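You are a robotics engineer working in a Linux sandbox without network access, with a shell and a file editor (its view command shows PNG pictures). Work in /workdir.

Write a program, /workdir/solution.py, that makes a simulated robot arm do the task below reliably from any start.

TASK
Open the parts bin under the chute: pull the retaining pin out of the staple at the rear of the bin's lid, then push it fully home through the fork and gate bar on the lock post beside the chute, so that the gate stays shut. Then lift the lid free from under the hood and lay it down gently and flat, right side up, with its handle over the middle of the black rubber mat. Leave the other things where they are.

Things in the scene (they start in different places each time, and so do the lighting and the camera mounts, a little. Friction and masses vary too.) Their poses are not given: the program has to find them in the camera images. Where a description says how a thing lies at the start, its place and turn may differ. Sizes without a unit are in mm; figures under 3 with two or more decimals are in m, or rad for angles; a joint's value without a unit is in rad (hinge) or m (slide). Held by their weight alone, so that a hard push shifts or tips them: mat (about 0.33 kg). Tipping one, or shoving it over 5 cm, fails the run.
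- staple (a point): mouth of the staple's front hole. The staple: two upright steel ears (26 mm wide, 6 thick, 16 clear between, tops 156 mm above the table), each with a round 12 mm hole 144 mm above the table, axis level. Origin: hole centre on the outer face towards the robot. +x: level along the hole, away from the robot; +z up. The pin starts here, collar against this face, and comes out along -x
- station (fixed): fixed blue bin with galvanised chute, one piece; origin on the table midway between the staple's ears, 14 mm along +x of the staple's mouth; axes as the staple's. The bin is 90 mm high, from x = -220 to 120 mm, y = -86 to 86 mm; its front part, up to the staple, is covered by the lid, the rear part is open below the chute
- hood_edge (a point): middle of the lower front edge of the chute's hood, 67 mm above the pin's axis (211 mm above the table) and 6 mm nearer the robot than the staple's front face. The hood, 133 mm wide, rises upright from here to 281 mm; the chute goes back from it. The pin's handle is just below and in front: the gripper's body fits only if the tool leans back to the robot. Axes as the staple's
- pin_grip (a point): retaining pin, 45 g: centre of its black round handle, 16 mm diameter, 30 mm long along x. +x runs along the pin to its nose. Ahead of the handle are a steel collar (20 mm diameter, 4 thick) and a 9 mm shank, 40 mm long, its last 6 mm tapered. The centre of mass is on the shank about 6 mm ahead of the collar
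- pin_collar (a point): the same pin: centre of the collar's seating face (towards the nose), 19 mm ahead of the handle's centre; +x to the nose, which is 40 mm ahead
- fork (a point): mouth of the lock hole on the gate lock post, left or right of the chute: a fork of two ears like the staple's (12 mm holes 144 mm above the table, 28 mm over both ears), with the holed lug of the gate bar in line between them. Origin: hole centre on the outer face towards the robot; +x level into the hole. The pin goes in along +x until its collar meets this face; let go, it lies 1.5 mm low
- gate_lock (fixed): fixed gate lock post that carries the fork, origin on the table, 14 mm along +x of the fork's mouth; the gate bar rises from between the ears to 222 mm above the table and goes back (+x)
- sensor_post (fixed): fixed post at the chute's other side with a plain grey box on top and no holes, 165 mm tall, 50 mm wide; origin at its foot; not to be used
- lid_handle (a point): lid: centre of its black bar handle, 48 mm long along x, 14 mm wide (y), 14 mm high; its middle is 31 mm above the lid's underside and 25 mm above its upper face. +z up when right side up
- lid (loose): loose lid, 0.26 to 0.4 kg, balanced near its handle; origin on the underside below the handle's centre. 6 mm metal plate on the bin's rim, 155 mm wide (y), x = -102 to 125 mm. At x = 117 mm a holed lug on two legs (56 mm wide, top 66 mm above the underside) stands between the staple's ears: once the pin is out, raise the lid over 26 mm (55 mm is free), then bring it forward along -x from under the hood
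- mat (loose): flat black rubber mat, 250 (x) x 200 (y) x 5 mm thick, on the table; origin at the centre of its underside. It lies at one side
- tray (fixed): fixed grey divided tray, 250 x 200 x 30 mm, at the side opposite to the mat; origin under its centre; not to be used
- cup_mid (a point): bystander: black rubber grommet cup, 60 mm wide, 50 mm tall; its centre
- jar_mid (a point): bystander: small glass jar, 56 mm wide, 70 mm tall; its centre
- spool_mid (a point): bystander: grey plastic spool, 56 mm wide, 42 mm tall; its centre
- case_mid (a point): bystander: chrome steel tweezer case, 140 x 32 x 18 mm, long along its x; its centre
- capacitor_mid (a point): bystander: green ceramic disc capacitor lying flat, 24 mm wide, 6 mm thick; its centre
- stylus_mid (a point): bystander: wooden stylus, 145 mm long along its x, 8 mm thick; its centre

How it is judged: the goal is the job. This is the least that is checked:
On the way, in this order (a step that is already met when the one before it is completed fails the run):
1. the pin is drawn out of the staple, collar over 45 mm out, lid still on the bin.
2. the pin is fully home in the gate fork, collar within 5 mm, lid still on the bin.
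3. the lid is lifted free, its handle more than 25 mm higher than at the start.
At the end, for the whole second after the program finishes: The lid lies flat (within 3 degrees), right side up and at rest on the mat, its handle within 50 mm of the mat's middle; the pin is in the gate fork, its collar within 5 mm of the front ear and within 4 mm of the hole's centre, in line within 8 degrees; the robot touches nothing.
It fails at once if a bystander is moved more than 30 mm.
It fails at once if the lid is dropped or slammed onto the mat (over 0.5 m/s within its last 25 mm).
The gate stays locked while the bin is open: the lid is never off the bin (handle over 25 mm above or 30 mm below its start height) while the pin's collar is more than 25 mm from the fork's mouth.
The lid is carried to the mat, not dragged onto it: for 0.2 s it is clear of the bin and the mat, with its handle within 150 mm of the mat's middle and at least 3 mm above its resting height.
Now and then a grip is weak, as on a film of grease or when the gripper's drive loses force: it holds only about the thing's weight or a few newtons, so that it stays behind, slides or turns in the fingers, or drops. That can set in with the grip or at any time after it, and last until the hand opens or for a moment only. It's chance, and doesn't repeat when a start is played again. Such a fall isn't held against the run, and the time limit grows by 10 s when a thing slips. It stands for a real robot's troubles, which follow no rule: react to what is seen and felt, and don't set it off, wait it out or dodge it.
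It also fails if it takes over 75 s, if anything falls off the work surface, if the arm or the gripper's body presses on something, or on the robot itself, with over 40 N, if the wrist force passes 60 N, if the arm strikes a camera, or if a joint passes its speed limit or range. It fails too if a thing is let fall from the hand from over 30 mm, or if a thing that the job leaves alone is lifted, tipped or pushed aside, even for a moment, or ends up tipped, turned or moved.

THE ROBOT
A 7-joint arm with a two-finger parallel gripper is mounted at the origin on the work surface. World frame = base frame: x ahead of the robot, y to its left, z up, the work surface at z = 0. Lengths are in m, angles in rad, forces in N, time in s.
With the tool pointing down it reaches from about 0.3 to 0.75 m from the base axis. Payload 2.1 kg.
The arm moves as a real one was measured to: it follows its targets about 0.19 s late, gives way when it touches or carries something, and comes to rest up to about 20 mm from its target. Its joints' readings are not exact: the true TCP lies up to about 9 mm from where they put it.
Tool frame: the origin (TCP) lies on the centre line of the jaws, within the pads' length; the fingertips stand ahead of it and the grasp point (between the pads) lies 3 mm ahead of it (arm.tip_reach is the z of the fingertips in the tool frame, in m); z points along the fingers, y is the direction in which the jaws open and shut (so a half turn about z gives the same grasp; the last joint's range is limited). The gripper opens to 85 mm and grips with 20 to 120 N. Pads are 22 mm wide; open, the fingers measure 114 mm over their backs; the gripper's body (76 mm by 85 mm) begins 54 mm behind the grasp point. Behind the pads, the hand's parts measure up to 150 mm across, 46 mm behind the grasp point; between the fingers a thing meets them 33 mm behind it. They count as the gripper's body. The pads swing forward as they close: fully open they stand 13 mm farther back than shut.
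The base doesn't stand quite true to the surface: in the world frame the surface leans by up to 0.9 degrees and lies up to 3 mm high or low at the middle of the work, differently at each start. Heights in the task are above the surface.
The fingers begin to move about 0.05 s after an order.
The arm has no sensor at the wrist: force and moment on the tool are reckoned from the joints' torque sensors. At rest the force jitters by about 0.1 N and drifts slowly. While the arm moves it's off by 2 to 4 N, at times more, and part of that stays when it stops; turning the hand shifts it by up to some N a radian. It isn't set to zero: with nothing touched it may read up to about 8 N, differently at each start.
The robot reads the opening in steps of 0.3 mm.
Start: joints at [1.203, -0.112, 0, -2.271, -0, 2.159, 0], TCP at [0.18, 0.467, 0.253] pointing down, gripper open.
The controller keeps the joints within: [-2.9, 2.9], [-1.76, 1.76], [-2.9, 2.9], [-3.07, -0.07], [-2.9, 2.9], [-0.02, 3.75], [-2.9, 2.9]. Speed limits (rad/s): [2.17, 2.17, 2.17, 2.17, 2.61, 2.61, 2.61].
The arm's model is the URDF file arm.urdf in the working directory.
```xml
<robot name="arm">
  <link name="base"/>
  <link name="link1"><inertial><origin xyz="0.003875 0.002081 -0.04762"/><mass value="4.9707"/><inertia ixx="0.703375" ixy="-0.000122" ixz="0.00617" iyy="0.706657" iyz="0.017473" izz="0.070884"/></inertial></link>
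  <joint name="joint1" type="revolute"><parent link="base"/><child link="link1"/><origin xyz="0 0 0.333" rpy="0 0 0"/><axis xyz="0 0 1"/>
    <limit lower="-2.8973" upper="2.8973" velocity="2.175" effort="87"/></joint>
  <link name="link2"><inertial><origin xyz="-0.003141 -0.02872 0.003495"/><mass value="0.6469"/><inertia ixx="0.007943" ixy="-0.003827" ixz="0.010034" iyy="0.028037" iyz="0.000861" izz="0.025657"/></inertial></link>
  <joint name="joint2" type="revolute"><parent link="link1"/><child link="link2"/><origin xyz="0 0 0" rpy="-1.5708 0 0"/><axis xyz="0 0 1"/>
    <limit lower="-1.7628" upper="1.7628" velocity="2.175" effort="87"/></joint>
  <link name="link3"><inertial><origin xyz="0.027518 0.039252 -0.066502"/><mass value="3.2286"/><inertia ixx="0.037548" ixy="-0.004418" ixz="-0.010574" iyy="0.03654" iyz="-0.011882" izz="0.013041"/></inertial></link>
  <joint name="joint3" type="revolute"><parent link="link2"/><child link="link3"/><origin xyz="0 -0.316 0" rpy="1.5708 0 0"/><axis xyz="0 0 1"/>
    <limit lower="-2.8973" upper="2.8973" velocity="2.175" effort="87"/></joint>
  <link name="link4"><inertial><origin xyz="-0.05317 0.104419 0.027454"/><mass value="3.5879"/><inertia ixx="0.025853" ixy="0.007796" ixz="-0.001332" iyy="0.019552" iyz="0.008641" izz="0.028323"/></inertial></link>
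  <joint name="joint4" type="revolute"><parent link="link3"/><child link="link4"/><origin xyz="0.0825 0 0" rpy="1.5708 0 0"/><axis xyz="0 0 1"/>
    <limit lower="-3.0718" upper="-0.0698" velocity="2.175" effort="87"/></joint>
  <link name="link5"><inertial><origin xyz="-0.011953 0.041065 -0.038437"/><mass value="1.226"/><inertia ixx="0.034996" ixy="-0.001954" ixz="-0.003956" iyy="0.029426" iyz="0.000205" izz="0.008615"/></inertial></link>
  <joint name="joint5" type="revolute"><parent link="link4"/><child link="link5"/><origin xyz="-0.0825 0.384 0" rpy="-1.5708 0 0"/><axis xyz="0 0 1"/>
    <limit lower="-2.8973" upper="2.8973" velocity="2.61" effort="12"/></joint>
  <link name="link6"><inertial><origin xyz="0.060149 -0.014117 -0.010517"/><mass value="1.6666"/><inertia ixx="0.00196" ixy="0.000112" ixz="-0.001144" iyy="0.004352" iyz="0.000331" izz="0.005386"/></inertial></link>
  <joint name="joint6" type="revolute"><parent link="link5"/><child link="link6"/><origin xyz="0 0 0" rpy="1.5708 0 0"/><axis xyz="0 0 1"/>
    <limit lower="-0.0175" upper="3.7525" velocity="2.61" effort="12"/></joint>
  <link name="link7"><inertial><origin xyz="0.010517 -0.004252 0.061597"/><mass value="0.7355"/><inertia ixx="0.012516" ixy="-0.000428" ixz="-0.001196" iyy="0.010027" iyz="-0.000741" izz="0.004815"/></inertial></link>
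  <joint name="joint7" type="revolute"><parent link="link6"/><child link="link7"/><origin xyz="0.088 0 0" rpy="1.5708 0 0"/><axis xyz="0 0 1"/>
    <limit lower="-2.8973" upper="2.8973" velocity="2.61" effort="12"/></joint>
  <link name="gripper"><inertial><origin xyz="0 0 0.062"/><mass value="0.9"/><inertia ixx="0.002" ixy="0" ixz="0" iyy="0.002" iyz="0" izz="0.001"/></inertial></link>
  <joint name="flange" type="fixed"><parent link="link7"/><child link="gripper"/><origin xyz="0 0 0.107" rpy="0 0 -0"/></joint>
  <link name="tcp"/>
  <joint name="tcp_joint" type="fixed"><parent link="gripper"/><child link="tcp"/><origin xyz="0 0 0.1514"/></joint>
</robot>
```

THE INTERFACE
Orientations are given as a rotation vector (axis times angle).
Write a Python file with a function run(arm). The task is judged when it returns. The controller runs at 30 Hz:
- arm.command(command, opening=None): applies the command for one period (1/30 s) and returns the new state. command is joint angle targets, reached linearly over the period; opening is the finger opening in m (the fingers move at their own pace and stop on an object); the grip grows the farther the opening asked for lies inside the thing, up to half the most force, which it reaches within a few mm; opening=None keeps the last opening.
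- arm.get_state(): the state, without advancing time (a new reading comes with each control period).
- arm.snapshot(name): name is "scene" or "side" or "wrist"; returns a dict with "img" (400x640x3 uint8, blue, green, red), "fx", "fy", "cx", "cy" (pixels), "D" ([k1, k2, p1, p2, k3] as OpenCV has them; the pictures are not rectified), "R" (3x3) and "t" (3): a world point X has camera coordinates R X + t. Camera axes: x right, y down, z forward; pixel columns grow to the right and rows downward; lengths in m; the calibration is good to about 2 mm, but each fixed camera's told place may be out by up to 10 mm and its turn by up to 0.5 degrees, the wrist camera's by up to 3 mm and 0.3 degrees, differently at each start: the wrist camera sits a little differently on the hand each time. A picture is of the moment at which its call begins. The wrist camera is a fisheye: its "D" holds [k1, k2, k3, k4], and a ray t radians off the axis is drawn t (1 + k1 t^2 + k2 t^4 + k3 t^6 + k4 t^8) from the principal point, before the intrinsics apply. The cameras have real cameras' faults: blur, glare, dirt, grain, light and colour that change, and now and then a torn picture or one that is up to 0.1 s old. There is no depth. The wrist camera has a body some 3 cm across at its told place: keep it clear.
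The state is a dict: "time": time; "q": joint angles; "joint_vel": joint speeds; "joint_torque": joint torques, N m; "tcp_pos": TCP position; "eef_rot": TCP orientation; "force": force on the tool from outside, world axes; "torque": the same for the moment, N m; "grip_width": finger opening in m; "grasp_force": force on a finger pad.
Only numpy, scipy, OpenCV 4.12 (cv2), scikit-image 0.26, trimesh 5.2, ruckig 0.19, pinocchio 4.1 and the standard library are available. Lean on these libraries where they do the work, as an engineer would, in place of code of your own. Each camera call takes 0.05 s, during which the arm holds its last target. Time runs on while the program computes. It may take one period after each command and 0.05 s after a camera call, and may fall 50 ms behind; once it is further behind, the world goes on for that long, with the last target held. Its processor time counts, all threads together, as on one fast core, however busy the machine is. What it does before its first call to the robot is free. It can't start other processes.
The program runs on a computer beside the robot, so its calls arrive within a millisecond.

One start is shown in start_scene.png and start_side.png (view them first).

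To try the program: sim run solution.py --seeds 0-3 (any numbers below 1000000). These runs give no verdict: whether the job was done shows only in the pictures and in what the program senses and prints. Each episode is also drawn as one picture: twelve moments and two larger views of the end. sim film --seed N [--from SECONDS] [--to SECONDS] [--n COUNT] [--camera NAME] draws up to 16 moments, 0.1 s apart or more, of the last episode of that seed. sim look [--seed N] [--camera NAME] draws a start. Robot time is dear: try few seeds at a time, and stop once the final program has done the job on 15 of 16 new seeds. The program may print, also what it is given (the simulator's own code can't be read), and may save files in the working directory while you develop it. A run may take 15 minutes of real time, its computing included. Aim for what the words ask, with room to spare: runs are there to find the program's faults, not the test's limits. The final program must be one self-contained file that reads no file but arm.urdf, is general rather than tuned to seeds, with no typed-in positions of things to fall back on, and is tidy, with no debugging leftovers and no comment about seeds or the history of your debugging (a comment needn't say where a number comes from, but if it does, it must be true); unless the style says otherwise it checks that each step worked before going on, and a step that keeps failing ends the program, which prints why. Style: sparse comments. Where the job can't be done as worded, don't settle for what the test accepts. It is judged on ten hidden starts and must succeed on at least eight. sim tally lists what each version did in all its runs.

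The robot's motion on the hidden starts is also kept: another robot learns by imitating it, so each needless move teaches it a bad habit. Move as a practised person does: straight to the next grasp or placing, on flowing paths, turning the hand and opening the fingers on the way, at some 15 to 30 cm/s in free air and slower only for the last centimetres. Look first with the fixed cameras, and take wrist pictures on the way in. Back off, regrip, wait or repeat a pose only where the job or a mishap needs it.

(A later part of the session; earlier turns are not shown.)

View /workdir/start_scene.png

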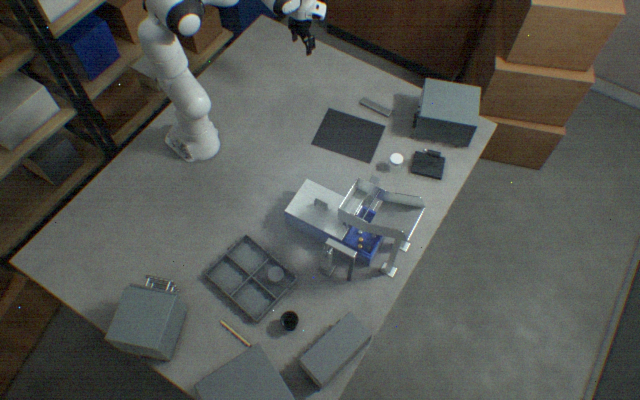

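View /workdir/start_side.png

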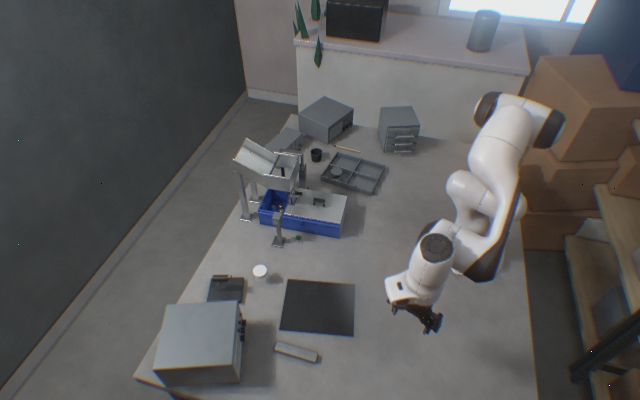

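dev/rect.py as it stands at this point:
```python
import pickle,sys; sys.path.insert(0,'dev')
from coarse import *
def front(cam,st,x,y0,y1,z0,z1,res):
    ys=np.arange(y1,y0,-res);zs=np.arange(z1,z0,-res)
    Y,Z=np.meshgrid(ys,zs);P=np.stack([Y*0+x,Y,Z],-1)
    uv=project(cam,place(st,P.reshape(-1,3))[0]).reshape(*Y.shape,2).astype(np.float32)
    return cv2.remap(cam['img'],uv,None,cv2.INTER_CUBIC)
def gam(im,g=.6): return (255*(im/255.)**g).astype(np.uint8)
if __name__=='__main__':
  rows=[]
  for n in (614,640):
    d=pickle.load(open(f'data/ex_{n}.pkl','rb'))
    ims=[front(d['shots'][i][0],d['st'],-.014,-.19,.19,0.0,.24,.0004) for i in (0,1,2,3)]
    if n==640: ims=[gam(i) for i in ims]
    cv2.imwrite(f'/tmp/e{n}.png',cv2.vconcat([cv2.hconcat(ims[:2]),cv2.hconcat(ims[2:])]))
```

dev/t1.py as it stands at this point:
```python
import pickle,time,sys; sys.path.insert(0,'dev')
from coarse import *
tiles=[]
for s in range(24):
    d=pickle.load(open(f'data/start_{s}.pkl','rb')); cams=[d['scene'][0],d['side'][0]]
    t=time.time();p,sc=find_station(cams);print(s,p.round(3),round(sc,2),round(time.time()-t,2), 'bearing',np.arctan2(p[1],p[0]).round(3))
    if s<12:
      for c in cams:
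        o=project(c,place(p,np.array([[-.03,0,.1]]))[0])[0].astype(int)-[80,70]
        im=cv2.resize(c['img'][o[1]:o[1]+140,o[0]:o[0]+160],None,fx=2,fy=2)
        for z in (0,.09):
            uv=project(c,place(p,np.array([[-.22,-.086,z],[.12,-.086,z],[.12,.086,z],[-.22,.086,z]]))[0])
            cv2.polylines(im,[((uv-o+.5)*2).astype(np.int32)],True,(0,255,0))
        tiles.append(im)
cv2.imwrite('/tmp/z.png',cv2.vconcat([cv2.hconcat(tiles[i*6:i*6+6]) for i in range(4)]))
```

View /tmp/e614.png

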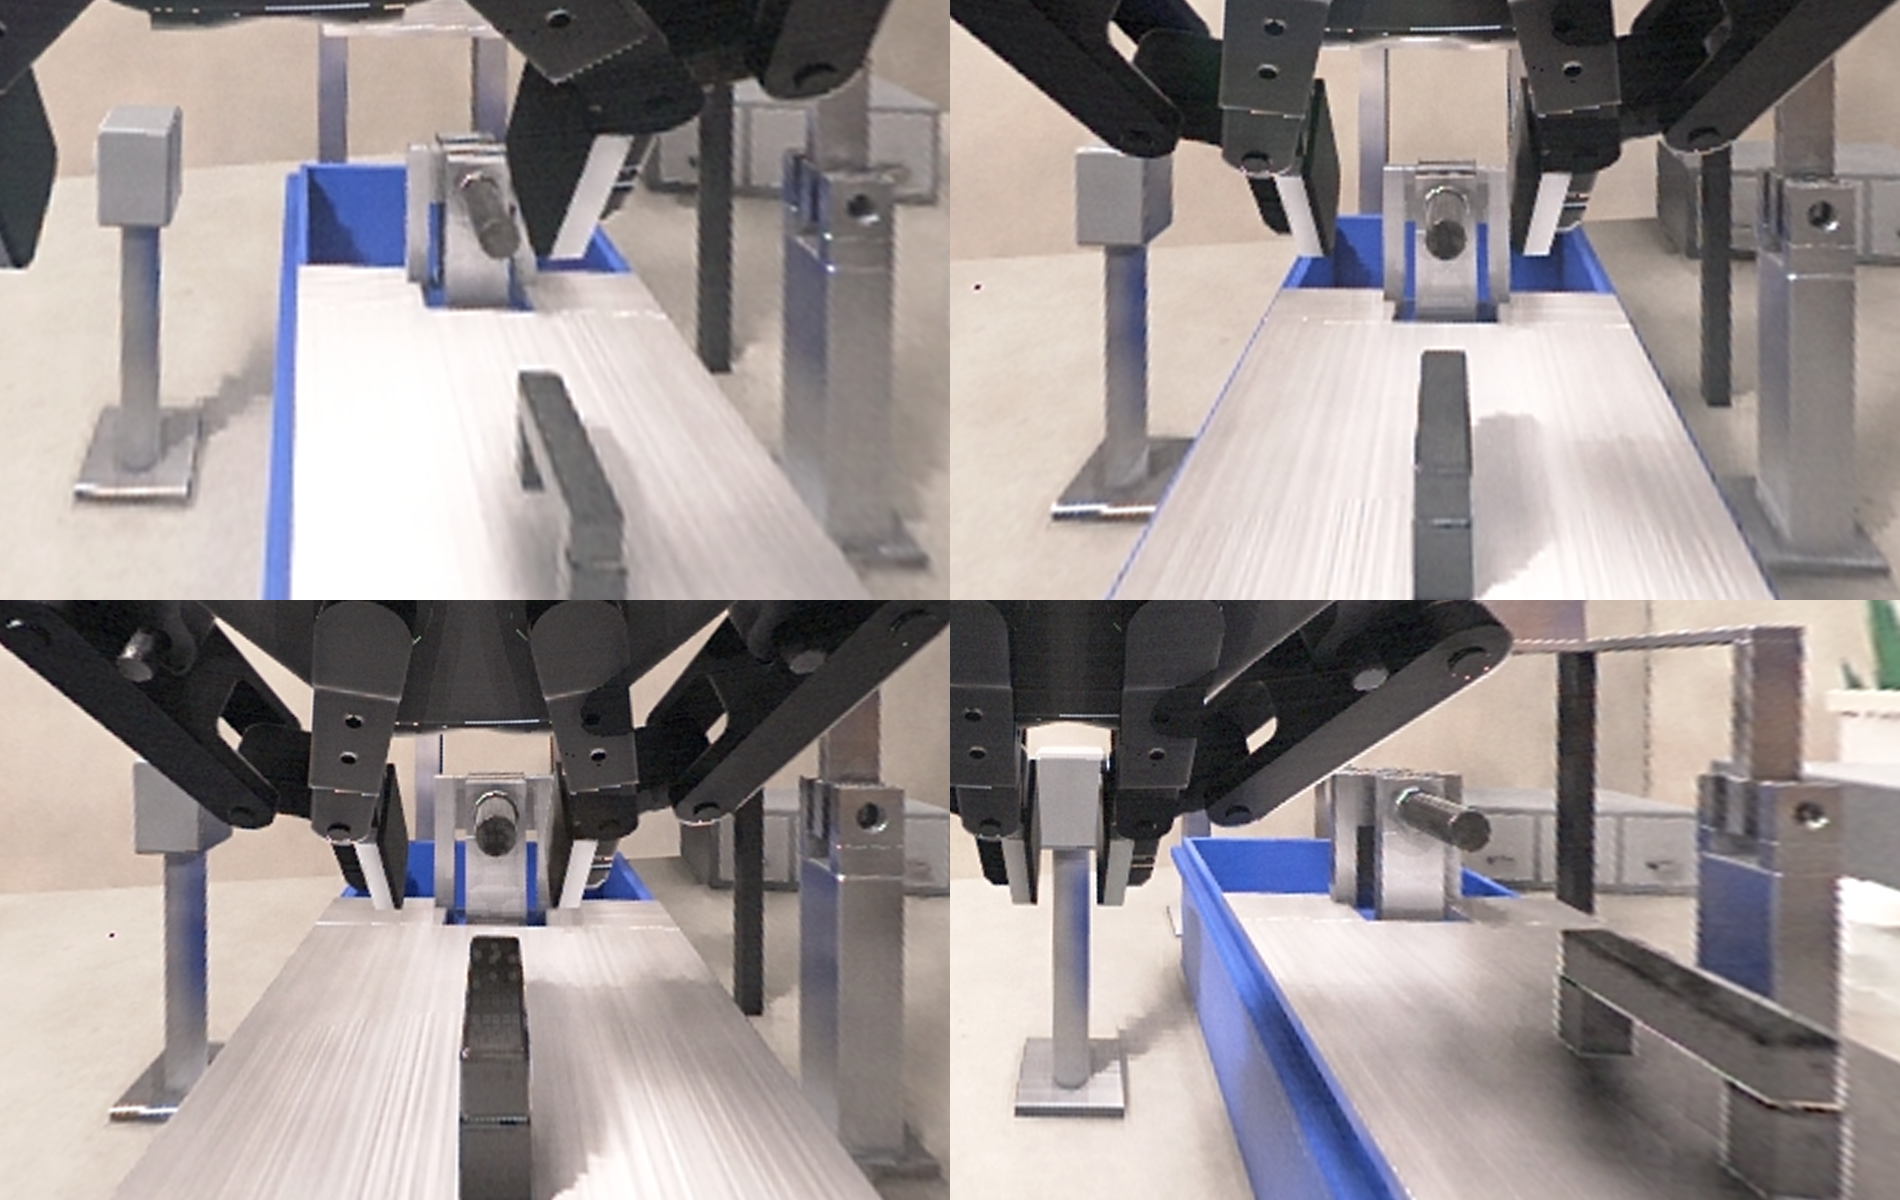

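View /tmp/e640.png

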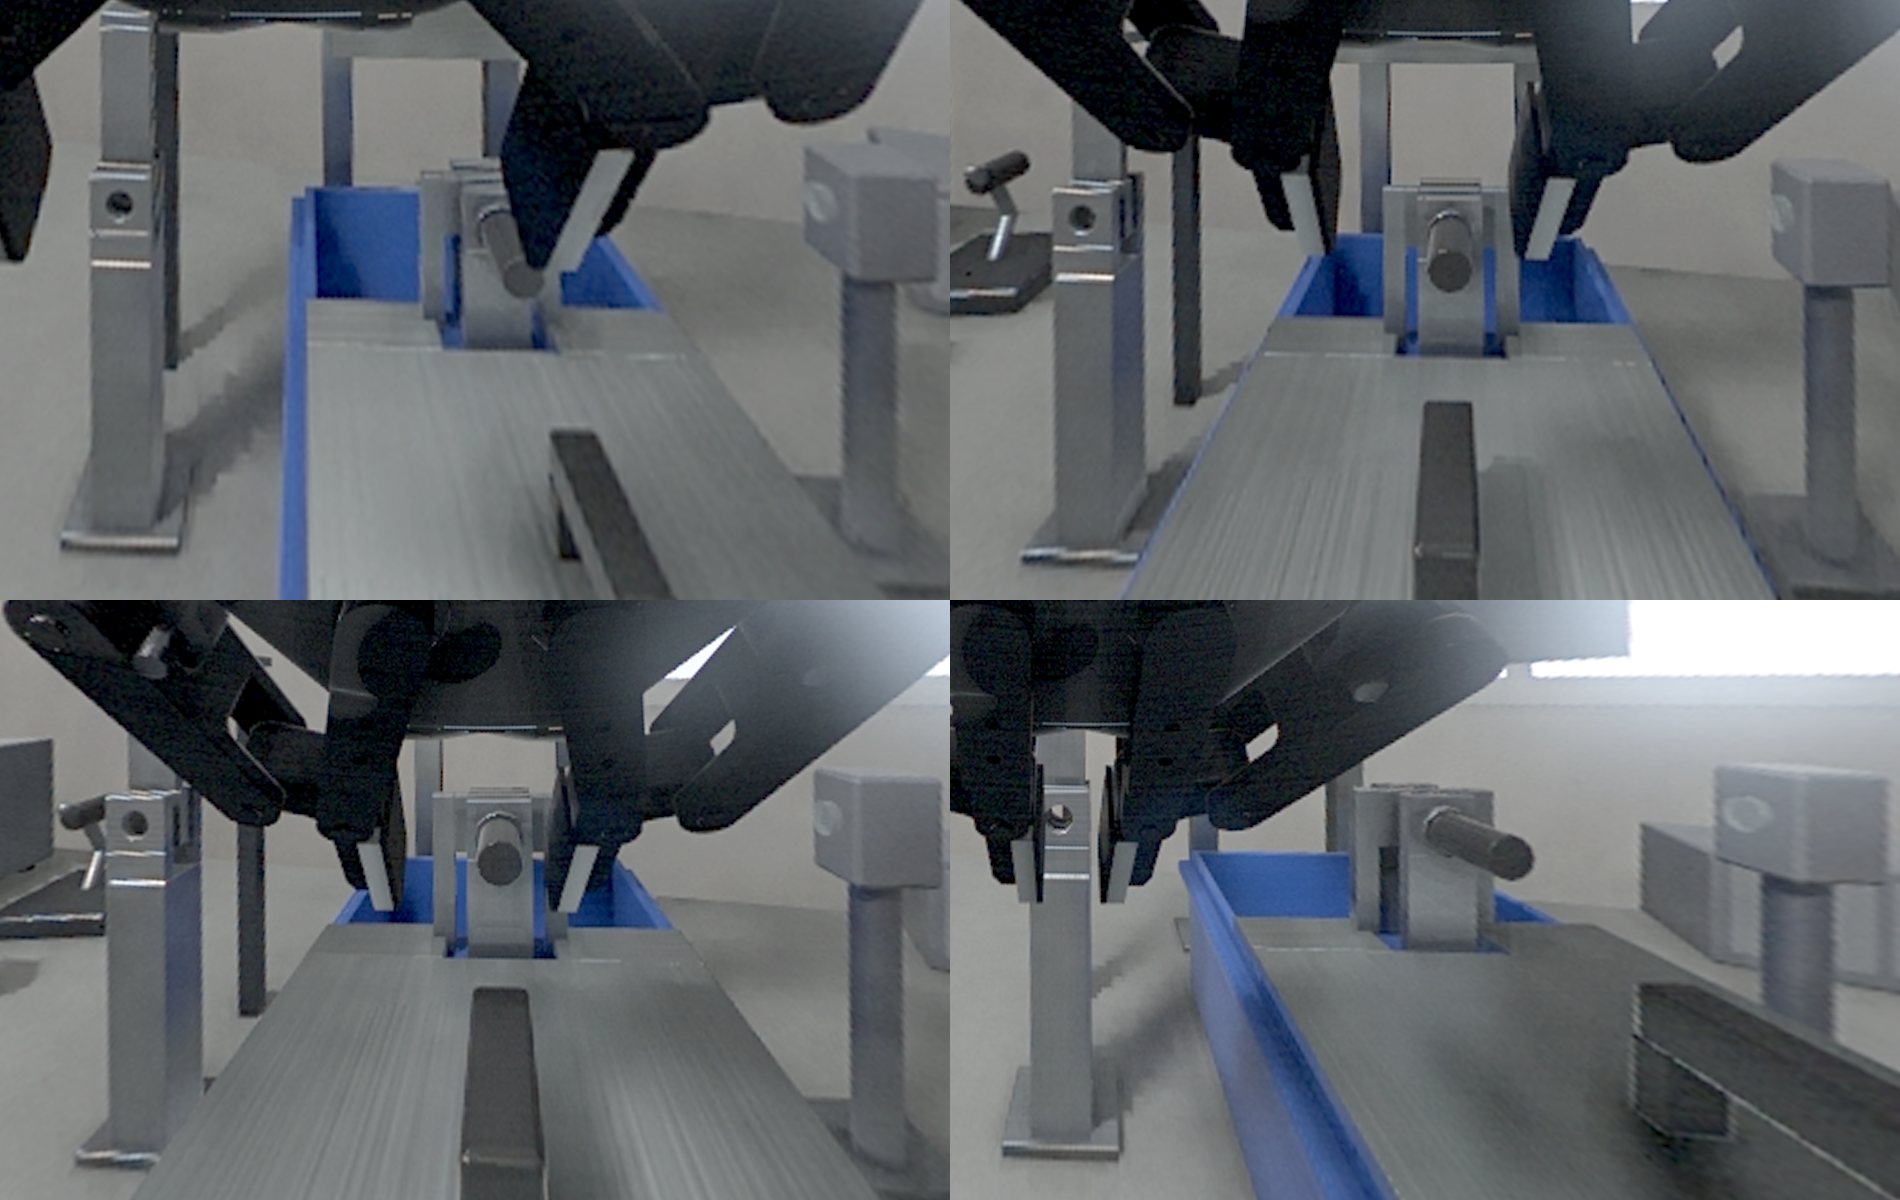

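```bash
cd /workdir; python -c "import matplotlib" ; cat > dev/plot.py <<'E'
import numpy as np,cv2
COL=[(200,0,0),(0,140,0),(0,0,220),(0,150,200),(180,0,180),(120,120,0),(0,0,0)]
def plots(panels,fn,W=1800,H=170):
    out=[]
    for name,t,Y in panels:
        Y=np.array(Y,float).reshape(len(t),-1);t=np.array(t);im=np.full((H,W,3),255,np.uint8)
        lo,hi=np.nanmin(Y),np.nanmax(Y);hi+=1e-9
        fx=lambda x:(x-t[0])/(t[-1]-t[0])*(W-70)+65; fy=lambda y:H-12-(y-lo)/(hi-lo)*(H-24)
        for x in np.arange(np.ceil(t[0]),t[-1]):
            cv2.line(im,(int(fx(x)),0),(int(fx(x)),H),(225,225,225));cv2.putText(im,'%d'%x,(int(fx(x)),H-2),0,.35,(0,0,0))
        for y in np.linspace(lo,hi,5): cv2.putText(im,'%.3g'%y,(0,int(fy(y))+4),0,.4,(0,0,0))
        if lo<0<hi: cv2.line(im,(65,int(fy(0))),(W,int(fy(0))),(170,170,170))
        for k in range(Y.shape[1]): cv2.polylines(im,[(np.c_[fx(t),fy(Y[:,k])]*16).astype(np.int32)],False,COL[k%7],1,cv2.LINE_AA,4)
        cv2.putText(im,name,(70,14),0,.5,(0,0,0));im[-1]=0;out.append(im)
    cv2.imwrite(fn,cv2.vconcat(out))
E
python - <<'E'
import pickle,numpy as np,sys
sys.path.insert(0,'dev');from plot import *
np.set_printoptions(precision=4,suppress=True,linewidth=150)
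for n in (614,640):
    d=pickle.load(open(f'data/ex_{n}.pkl','rb'));L=d['log'][:270]
    u=np.array([l[0] for l in L]);q=np.array([l[1]['q'] for l in L]);v=np.array([l[1]['joint_vel'] for l in L]);t=np.array([l[1]['time'] for l in L])
    a=np.gradient(v,t,axis=0)
    for j in range(7):
        m=np.abs(v[:,j])>.03
        A=np.c_[v[:,j],np.sign(v[:,j]),a[:,j],np.ones(len(t))][m];b=(u-q)[m,j]
        x=np.linalg.lstsq(A,b,rcond=None)[0];print(j,x,np.std(A@x-b).round(4))
plots([(f'j{j} u-q, .19v',t,np.c_[(u-q)[:,j],.19*v[:,j]].clip(-.06,.06)) for j in range(7)]+[('F',t,[l[1]['force'] for l in L])],'/tmp/z.png')
print(q[90:100])
E
```

View /tmp/z.png

```text
0 [ 0.1382  0.0272  0.0147 -0.008 ] 0.021
1 [ 0.2234  0.0255  0.0307 -0.0151] 0.0095
2 [0.1163 0.0148 0.0133 0.0077] 0.0187
3 [ 0.2165  0.0224  0.0232 -0.0074] 0.0126
4 [ 0.218  -0.0015  0.0136 -0.0093] 0.0467
5 [0.1473 0.0276 0.0146 0.0083] 0.0081
6 [0.2135 0.0141 0.0141 0.0096] 0.0385
0 [0.1614 0.026  0.0166 0.01  ] 0.008
1 [ 0.2231  0.0335  0.0297 -0.0105] 0.0102
2 [ 0.169   0.0042  0.0142 -0.0042] 0.0123
3 [ 0.2459  0.0103  0.0285 -0.0077] 0.0072
4 [0.1502 0.0257 0.0153 0.0029] 0.0034
5 [0.1679 0.0145 0.0139 0.0145] 0.005
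6 [0.168  0.0237 0.0092 0.0096] 0.0073
[[ 0.4401 -0.5396 -0.5217 -2.9023 -0.4199  2.9659  0.0706]
 [ 0.4402 -0.5396 -0.5218 -2.9023 -0.4199  2.9659  0.0705]
 [ 0.4401 -0.5396 -0.5217 -2.9023 -0.4199  2.9659  0.0706]
 [ 0.4402 -0.5396 -0.5217 -2.9023 -0.4199  2.9659  0.0706]
 [ 0.4401 -0.5396 -0.5217 -2.9023 -0.4199  2.9659  0.0706]
 [ 0.4401 -0.5396 -0.5217 -2.9023 -0.4199  2.9659  0.0706]
 [ 0.4401 -0.5397 -0.5217 -2.9023 -0.4199  2.9659  0.0706]
 [ 0.4401 -0.5396 -0.5217 -2.9023 -0.4199  2.9659  0.0706]
 [ 0.4402 -0.5396 -0.5217 -2.9023 -0.4199  2.9659  0.0706]
 [ 0.4402 -0.5396 -0.5217 -2.9023 -0.4199  2.9659  0.0706]]
Traceback (most recent call last):
  File "<string>", line 1, in <module>
    import matplotlib
ModuleNotFoundError: No module named 'matplotlib'
```

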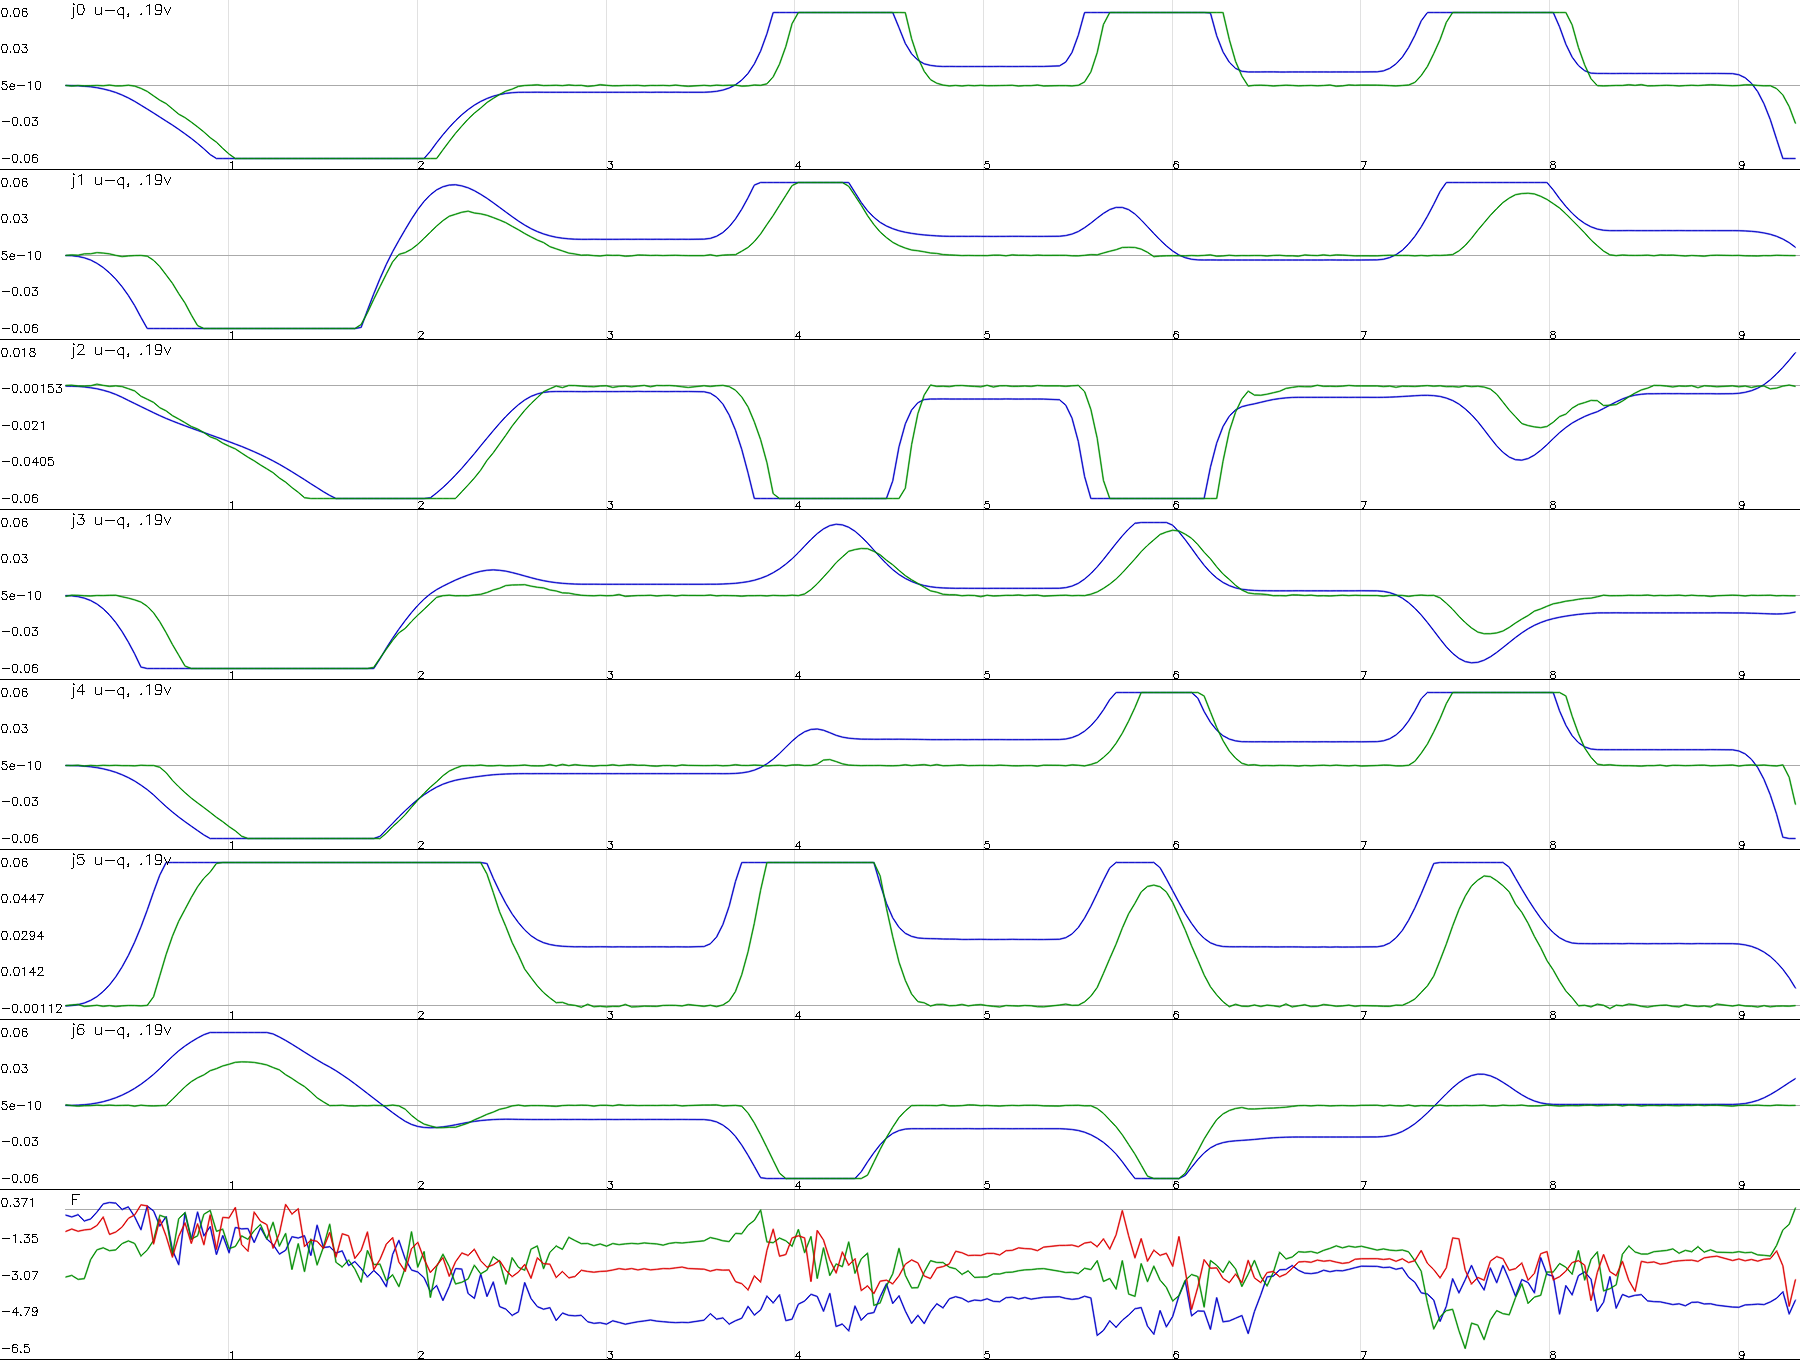

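```bash
cd /workdir; cat > dev/ident.py <<'E'
import pickle,numpy as np,pinocchio as pin
np.set_printoptions(precision=3,suppress=True,linewidth=150)
model=pin.buildModelFromUrdf('arm.urdf'); data=model.createData(); FID=model.getFrameId('tcp')
for dl in (0,.5,1,1.5):
  A=[];B=[]
  for n in (614,640):
    d=pickle.load(open(f'data/ex_{n}.pkl','rb'));L=d['log'][:270 if n==614 else 330]
    u=np.array([l[0] for l in L]);q=np.array([l[1]['q'] for l in L]);v=np.array([l[1]['joint_vel'] for l in L]);t=np.array([l[1]['time'] for l in L])
    u=np.array([np.interp(t-dl/30,t,u[:,j]) for j in range(7)]).T
    a=np.gradient(v,t,axis=0)
    for i in range(2,len(t)-2):
        J=pin.computeFrameJacobian(model,data,q[i],model.getFrameId('gripper'),pin.LOCAL_WORLD_ALIGNED)
        tau=pin.rnea(model,data,q[i],v[i],a[i])-pin.computeGeneralizedGravity(model,data,q[i]).copy() if 0 else pin.rnea(model,data,q[i],v[i],a[i]).copy()-pin.computeGeneralizedGravity(model,data,q[i])
        e=u[i]-q[i];P=J[:3].T@J[:3];W=J[3:].T@J[3:]
        R=np.c_[np.diag(e),P@e,W@e,-np.diag(v[i]),-P@v[i],-W@v[i],-np.diag(np.sign(v[i])),-a[i]]
        m=np.abs(v[i-1:i+2]).min(0)>.02
        A.append(R[m]);B.append(tau[m])
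  A=np.vstack(A);B=np.hstack(B)
  # scale fixed by joint 1 stiffness = 40
  x=np.linalg.lstsq(np.c_[A[:,1:],-B],-40*A[:,0],rcond=None)[0];r=np.c_[A[:,1:],-B]@x+40*A[:,0];x=np.r_[40,x]
  print(dl,'res',r.std(),'\nKq',x[:7],'Kx',x[7:9],'\nD',x[9:16],x[16:18],'\nf',x[18:25],'arm,Mscale',x[25:])
E
python dev/ident.py
```

```text
0 res 0.53840889317106 
Kq [40.    15.243 17.035 11.805 10.396 14.711 10.987] Kx [-10.285  -2.264] 
D [6.663 3.747 3.06  3.182 2.217 2.466 2.428] [-4.155 -0.426] 
f [0.942 0.234 0.117 0.081 0.039 0.316 0.103] arm,Mscale [0.273 0.335]
0.5 res 0.454415525044868 
Kq [40.    14.502 17.45  11.188  8.96  14.207  9.57 ] Kx [-1.864 -2.04 ] 
D [6.341 3.48  2.906 2.854 1.799 2.209 1.997] [-2.832 -0.363] 
f [0.821 0.204 0.129 0.093 0.014 0.292 0.077] arm,Mscale [0.222 0.33 ]
1 res 0.3762849131469522 
Kq [40.    13.384 17.58  10.392  6.79  13.135  7.278] Kx [ 5.639 -1.759] 
D [6.026 3.142 2.704 2.502 1.28  1.881 1.432] [-1.868 -0.305] 
f [ 0.695  0.169  0.135  0.101 -0.008  0.257  0.048] arm,Mscale [0.17  0.316]
1.5 res 0.304192359183334 
Kq [40.    11.838 17.623  9.449  4.652 11.317  4.87 ] Kx [11.931 -1.309] 
D [5.597 2.715 2.448 2.126 0.814 1.454 0.89 ] [-1.229 -0.228] 
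f [ 0.61   0.133  0.144  0.107 -0.019  0.218  0.031] arm,Mscale [0.124 0.293]
```

```bash
cd /workdir; cat > dev/ident.py <<'E'
import pickle,numpy as np,pinocchio as pin,sys
sys.path.insert(0,'dev');from plot import *
np.set_printoptions(precision=3,suppress=True,linewidth=150)
model=pin.buildModelFromUrdf('arm.urdf'); data=model.createData(); FID=model.getFrameId('tcp')
Kq=np.array([40,30,50,25,35,25,10.]);Dq=np.array([4,6,5,5,3,2,1.])
for Kx in (400,750):
 for fr in ('gripper','tcp'):
  for dl in (0,.5,1,1.5):
    X=[];V=[];Aa=[];T=[]
    for n in (614,640):
      d=pickle.load(open(f'data/ex_{n}.pkl','rb'));L=d['log'][:270 if n==614 else 330]
      u=np.array([l[0] for l in L]);q=np.array([l[1]['q'] for l in L]);v=np.array([l[1]['joint_vel'] for l in L]);t=np.array([l[1]['time'] for l in L])
      u=np.array([np.interp(t-dl/30,t,u[:,j]) for j in range(7)]).T
      a=np.gradient(v,t,axis=0)
      for i in range(2,len(t)-2):
        J=pin.computeFrameJacobian(model,data,q[i],model.getFrameId(fr),pin.LOCAL_WORLD_ALIGNED)
        tau=pin.rnea(model,data,q[i],v[i],a[i]).copy()-pin.computeGeneralizedGravity(model,data,q[i])
        e=u[i]-q[i];P=J[:3].T@J[:3];W=J[3:].T@J[3:]
        X.append((np.diag(Kq)+Kx*P+15*W)@e-(np.diag(Dq)+37*P+2*W)@v[i]-tau);V.append(v[i]);Aa.append(a[i])
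    X,V,Aa=map(np.array,(X,V,Aa));o=[]
    for j in range(7):
        m=np.abs(V[:,j])>.03;A=np.c_[np.sign(V[:,j]),V[:,j],Aa[:,j],V[:,j]*0+1][m];x=np.linalg.lstsq(A,X[m,j],rcond=None)[0];o.append(np.r_[x,np.std(A@x-X[m,j])])
    o=np.array(o);print(Kx,fr,dl,o[:,4])
    if (Kx,fr,dl)==(400,'gripper',.5): print(o.T);plots([(str(j),np.arange(len(X))/30,np.c_[X[:,j],np.tanh(V[:,j]*30)]) for j in range(7)],'/tmp/z.png')
E
python dev/ident.py
```

View /tmp/z.png

```text
400 gripper 0 [1.787 0.936 2.07  1.153 1.445 0.228 0.379]
400 gripper 0.5 [1.348 0.878 1.583 1.01  1.357 0.187 0.309]
[[ 2.347  0.827  1.573  1.275 -0.217  0.908  0.535]
 [ 2.534  3.134  1.513  0.295  4.137  0.915  0.739]
 [ 0.594  0.755  0.471  0.534  0.346  0.175  0.128]
 [-0.814 -0.714 -0.644  0.288 -0.088  0.154  0.244]
 [ 1.348  0.878  1.583  1.01   1.357  0.187  0.309]]
400 gripper 1 [0.917 0.828 1.106 0.877 1.303 0.152 0.252]
400 gripper 1.5 [0.533 0.787 0.659 0.759 1.238 0.126 0.207]
400 tcp 0 [2.061 1.101 2.201 1.568 1.56  0.755 0.379]
400 tcp 0.5 [1.583 1.025 1.688 1.38  1.44  0.683 0.309]
400 tcp 1 [1.126 0.967 1.191 1.212 1.357 0.616 0.252]
400 tcp 1.5 [0.752 0.927 0.756 1.072 1.27  0.554 0.207]
750 gripper 0 [4.455 1.673 5.831 2.632 1.865 0.695 0.379]
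750 gripper 0.5 [3.772 1.56  5.009 2.387 1.726 0.637 0.309]
750 gripper 1 [3.101 1.456 4.193 2.151 1.616 0.583 0.252]
750 gripper 1.5 [2.468 1.359 3.386 1.923 1.499 0.528 0.207]
750 tcp 0 [5.15  2.034 6.332 3.433 2.669 1.958 0.379]
750 tcp 0.5 [4.374 1.868 5.426 3.091 2.399 1.814 0.309]
750 tcp 1 [3.613 1.724 4.526 2.772 2.153 1.673 0.252]
750 tcp 1.5 [2.895 1.594 3.635 2.476 1.91  1.534 0.207]
```

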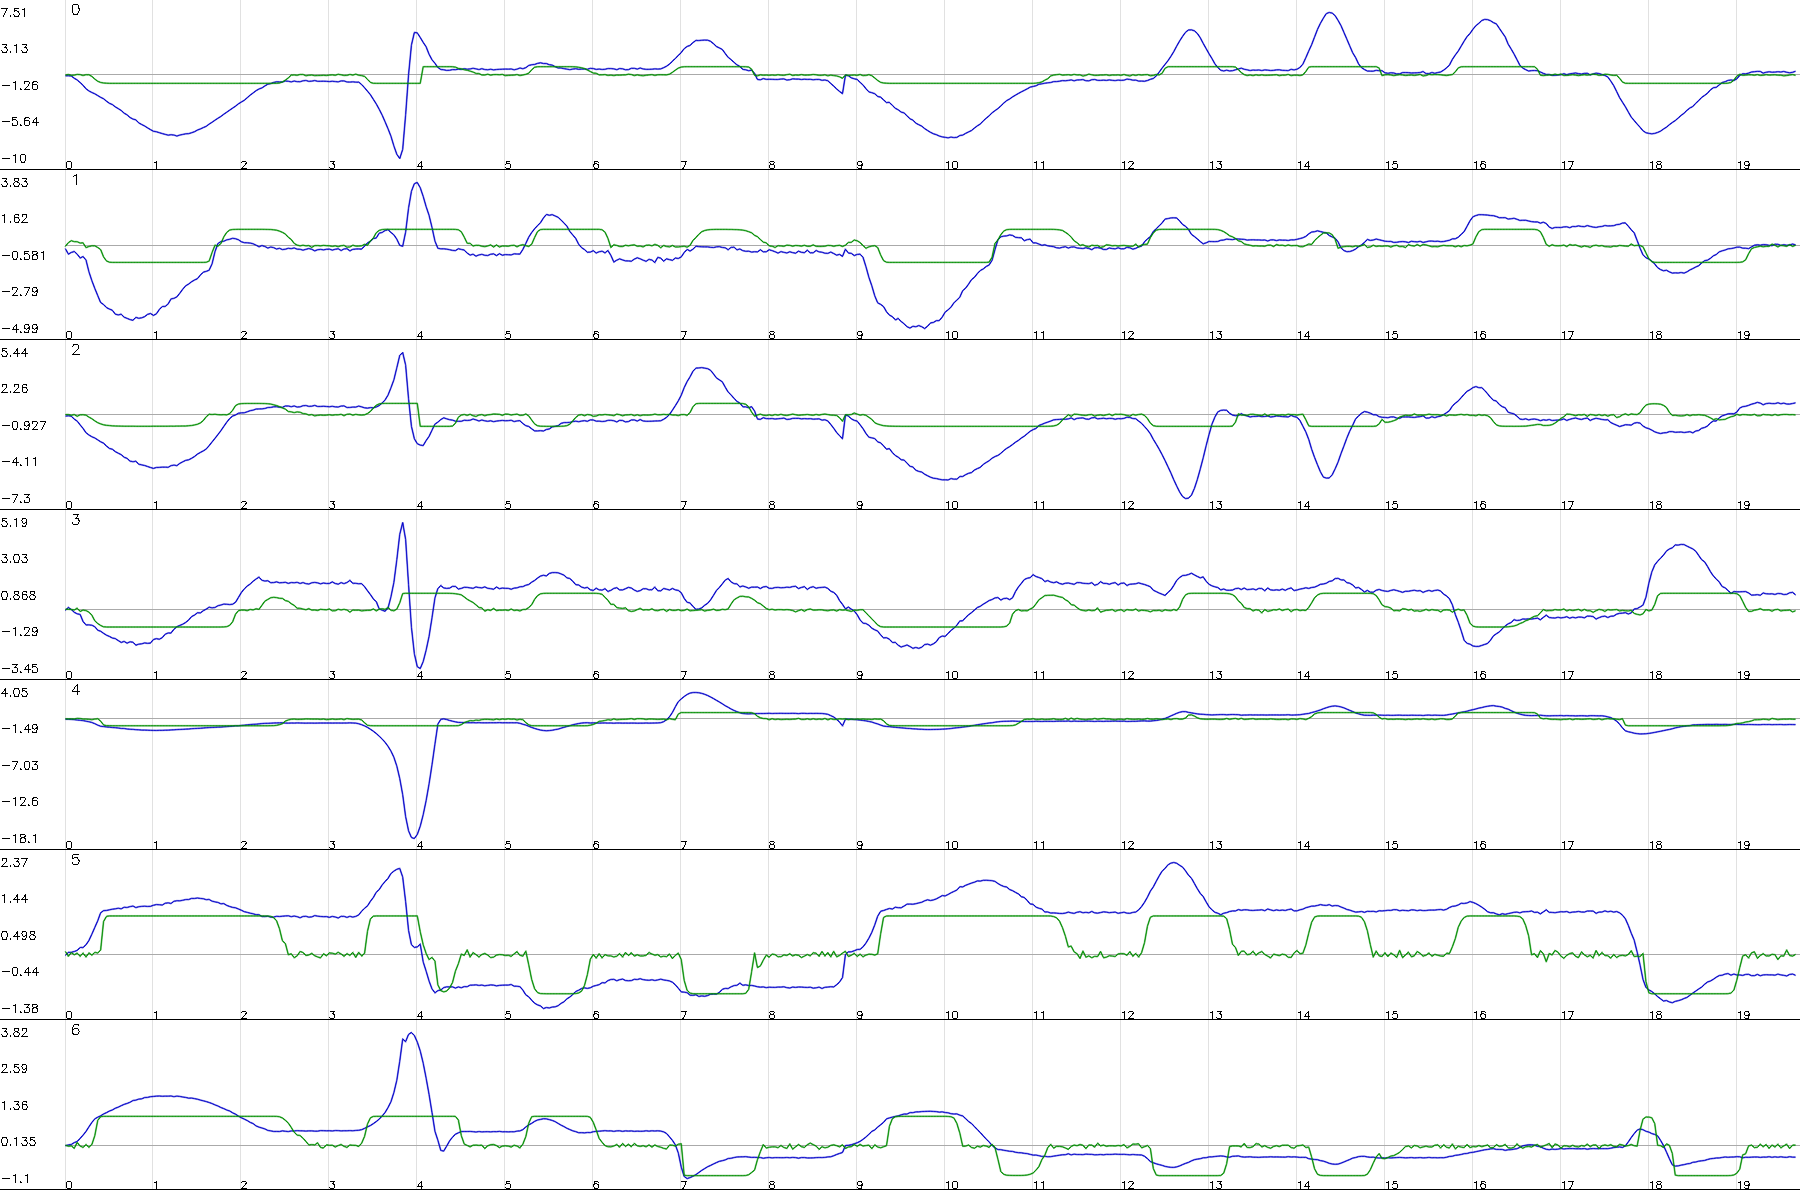

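```bash
cd /workdir; sed -i "s/for Kx in (400,750)/for Kx in (300,400,500)/; s/('gripper','tcp')/('gripper',)/; s/(0,.5,1,1.5)/(1.5,2,2.5,3)/; s/'gripper',.5)/'gripper',2)/; s/m=np.abs(V\[:,j\])>.03;/m=np.abs(V[:,j])>.03;m[95:135]=0;m[255:270]=0;/" dev/ident.py; python dev/ident.py
```

View /tmp/z.png

```text
300 gripper 1.5 [0.295 0.697 0.299 0.131 0.131 0.091 0.082]
300 gripper 2 [0.456 0.68  0.597 0.201 0.147 0.103 0.018]
300 gripper 2.5 [0.68  0.672 0.943 0.298 0.187 0.126 0.051]
300 gripper 3 [0.917 0.671 1.299 0.402 0.237 0.156 0.114]
400 gripper 1.5 [0.401 0.79  0.632 0.193 0.138 0.128 0.082]
400 gripper 2 [0.092 0.756 0.209 0.109 0.085 0.116 0.018]
[[ 0.863  0.79   0.789  0.869  0.67   0.919  0.466]
 [ 1.31   1.37   0.187  0.474  0.542 -0.064  0.04 ]
 [ 0.199  0.359  0.19   0.185  0.075  0.034  0.049]
 [-0.089 -0.653  0.084  0.457  0.016  0.158  0.069]
 [ 0.092  0.756  0.209  0.109  0.085  0.116  0.018]]
400 gripper 2.5 [0.277 0.731 0.354 0.153 0.091 0.119 0.051]
400 gripper 3 [0.591 0.717 0.802 0.273 0.148 0.138 0.114]
500 gripper 1.5 [0.933 0.926 1.433 0.41  0.279 0.232 0.082]
500 gripper 2 [0.539 0.871 0.87  0.263 0.192 0.204 0.018]
500 gripper 2.5 [0.205 0.828 0.337 0.146 0.121 0.185 0.051]
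500 gripper 3 [0.316 0.797 0.348 0.179 0.107 0.179 0.114]
```

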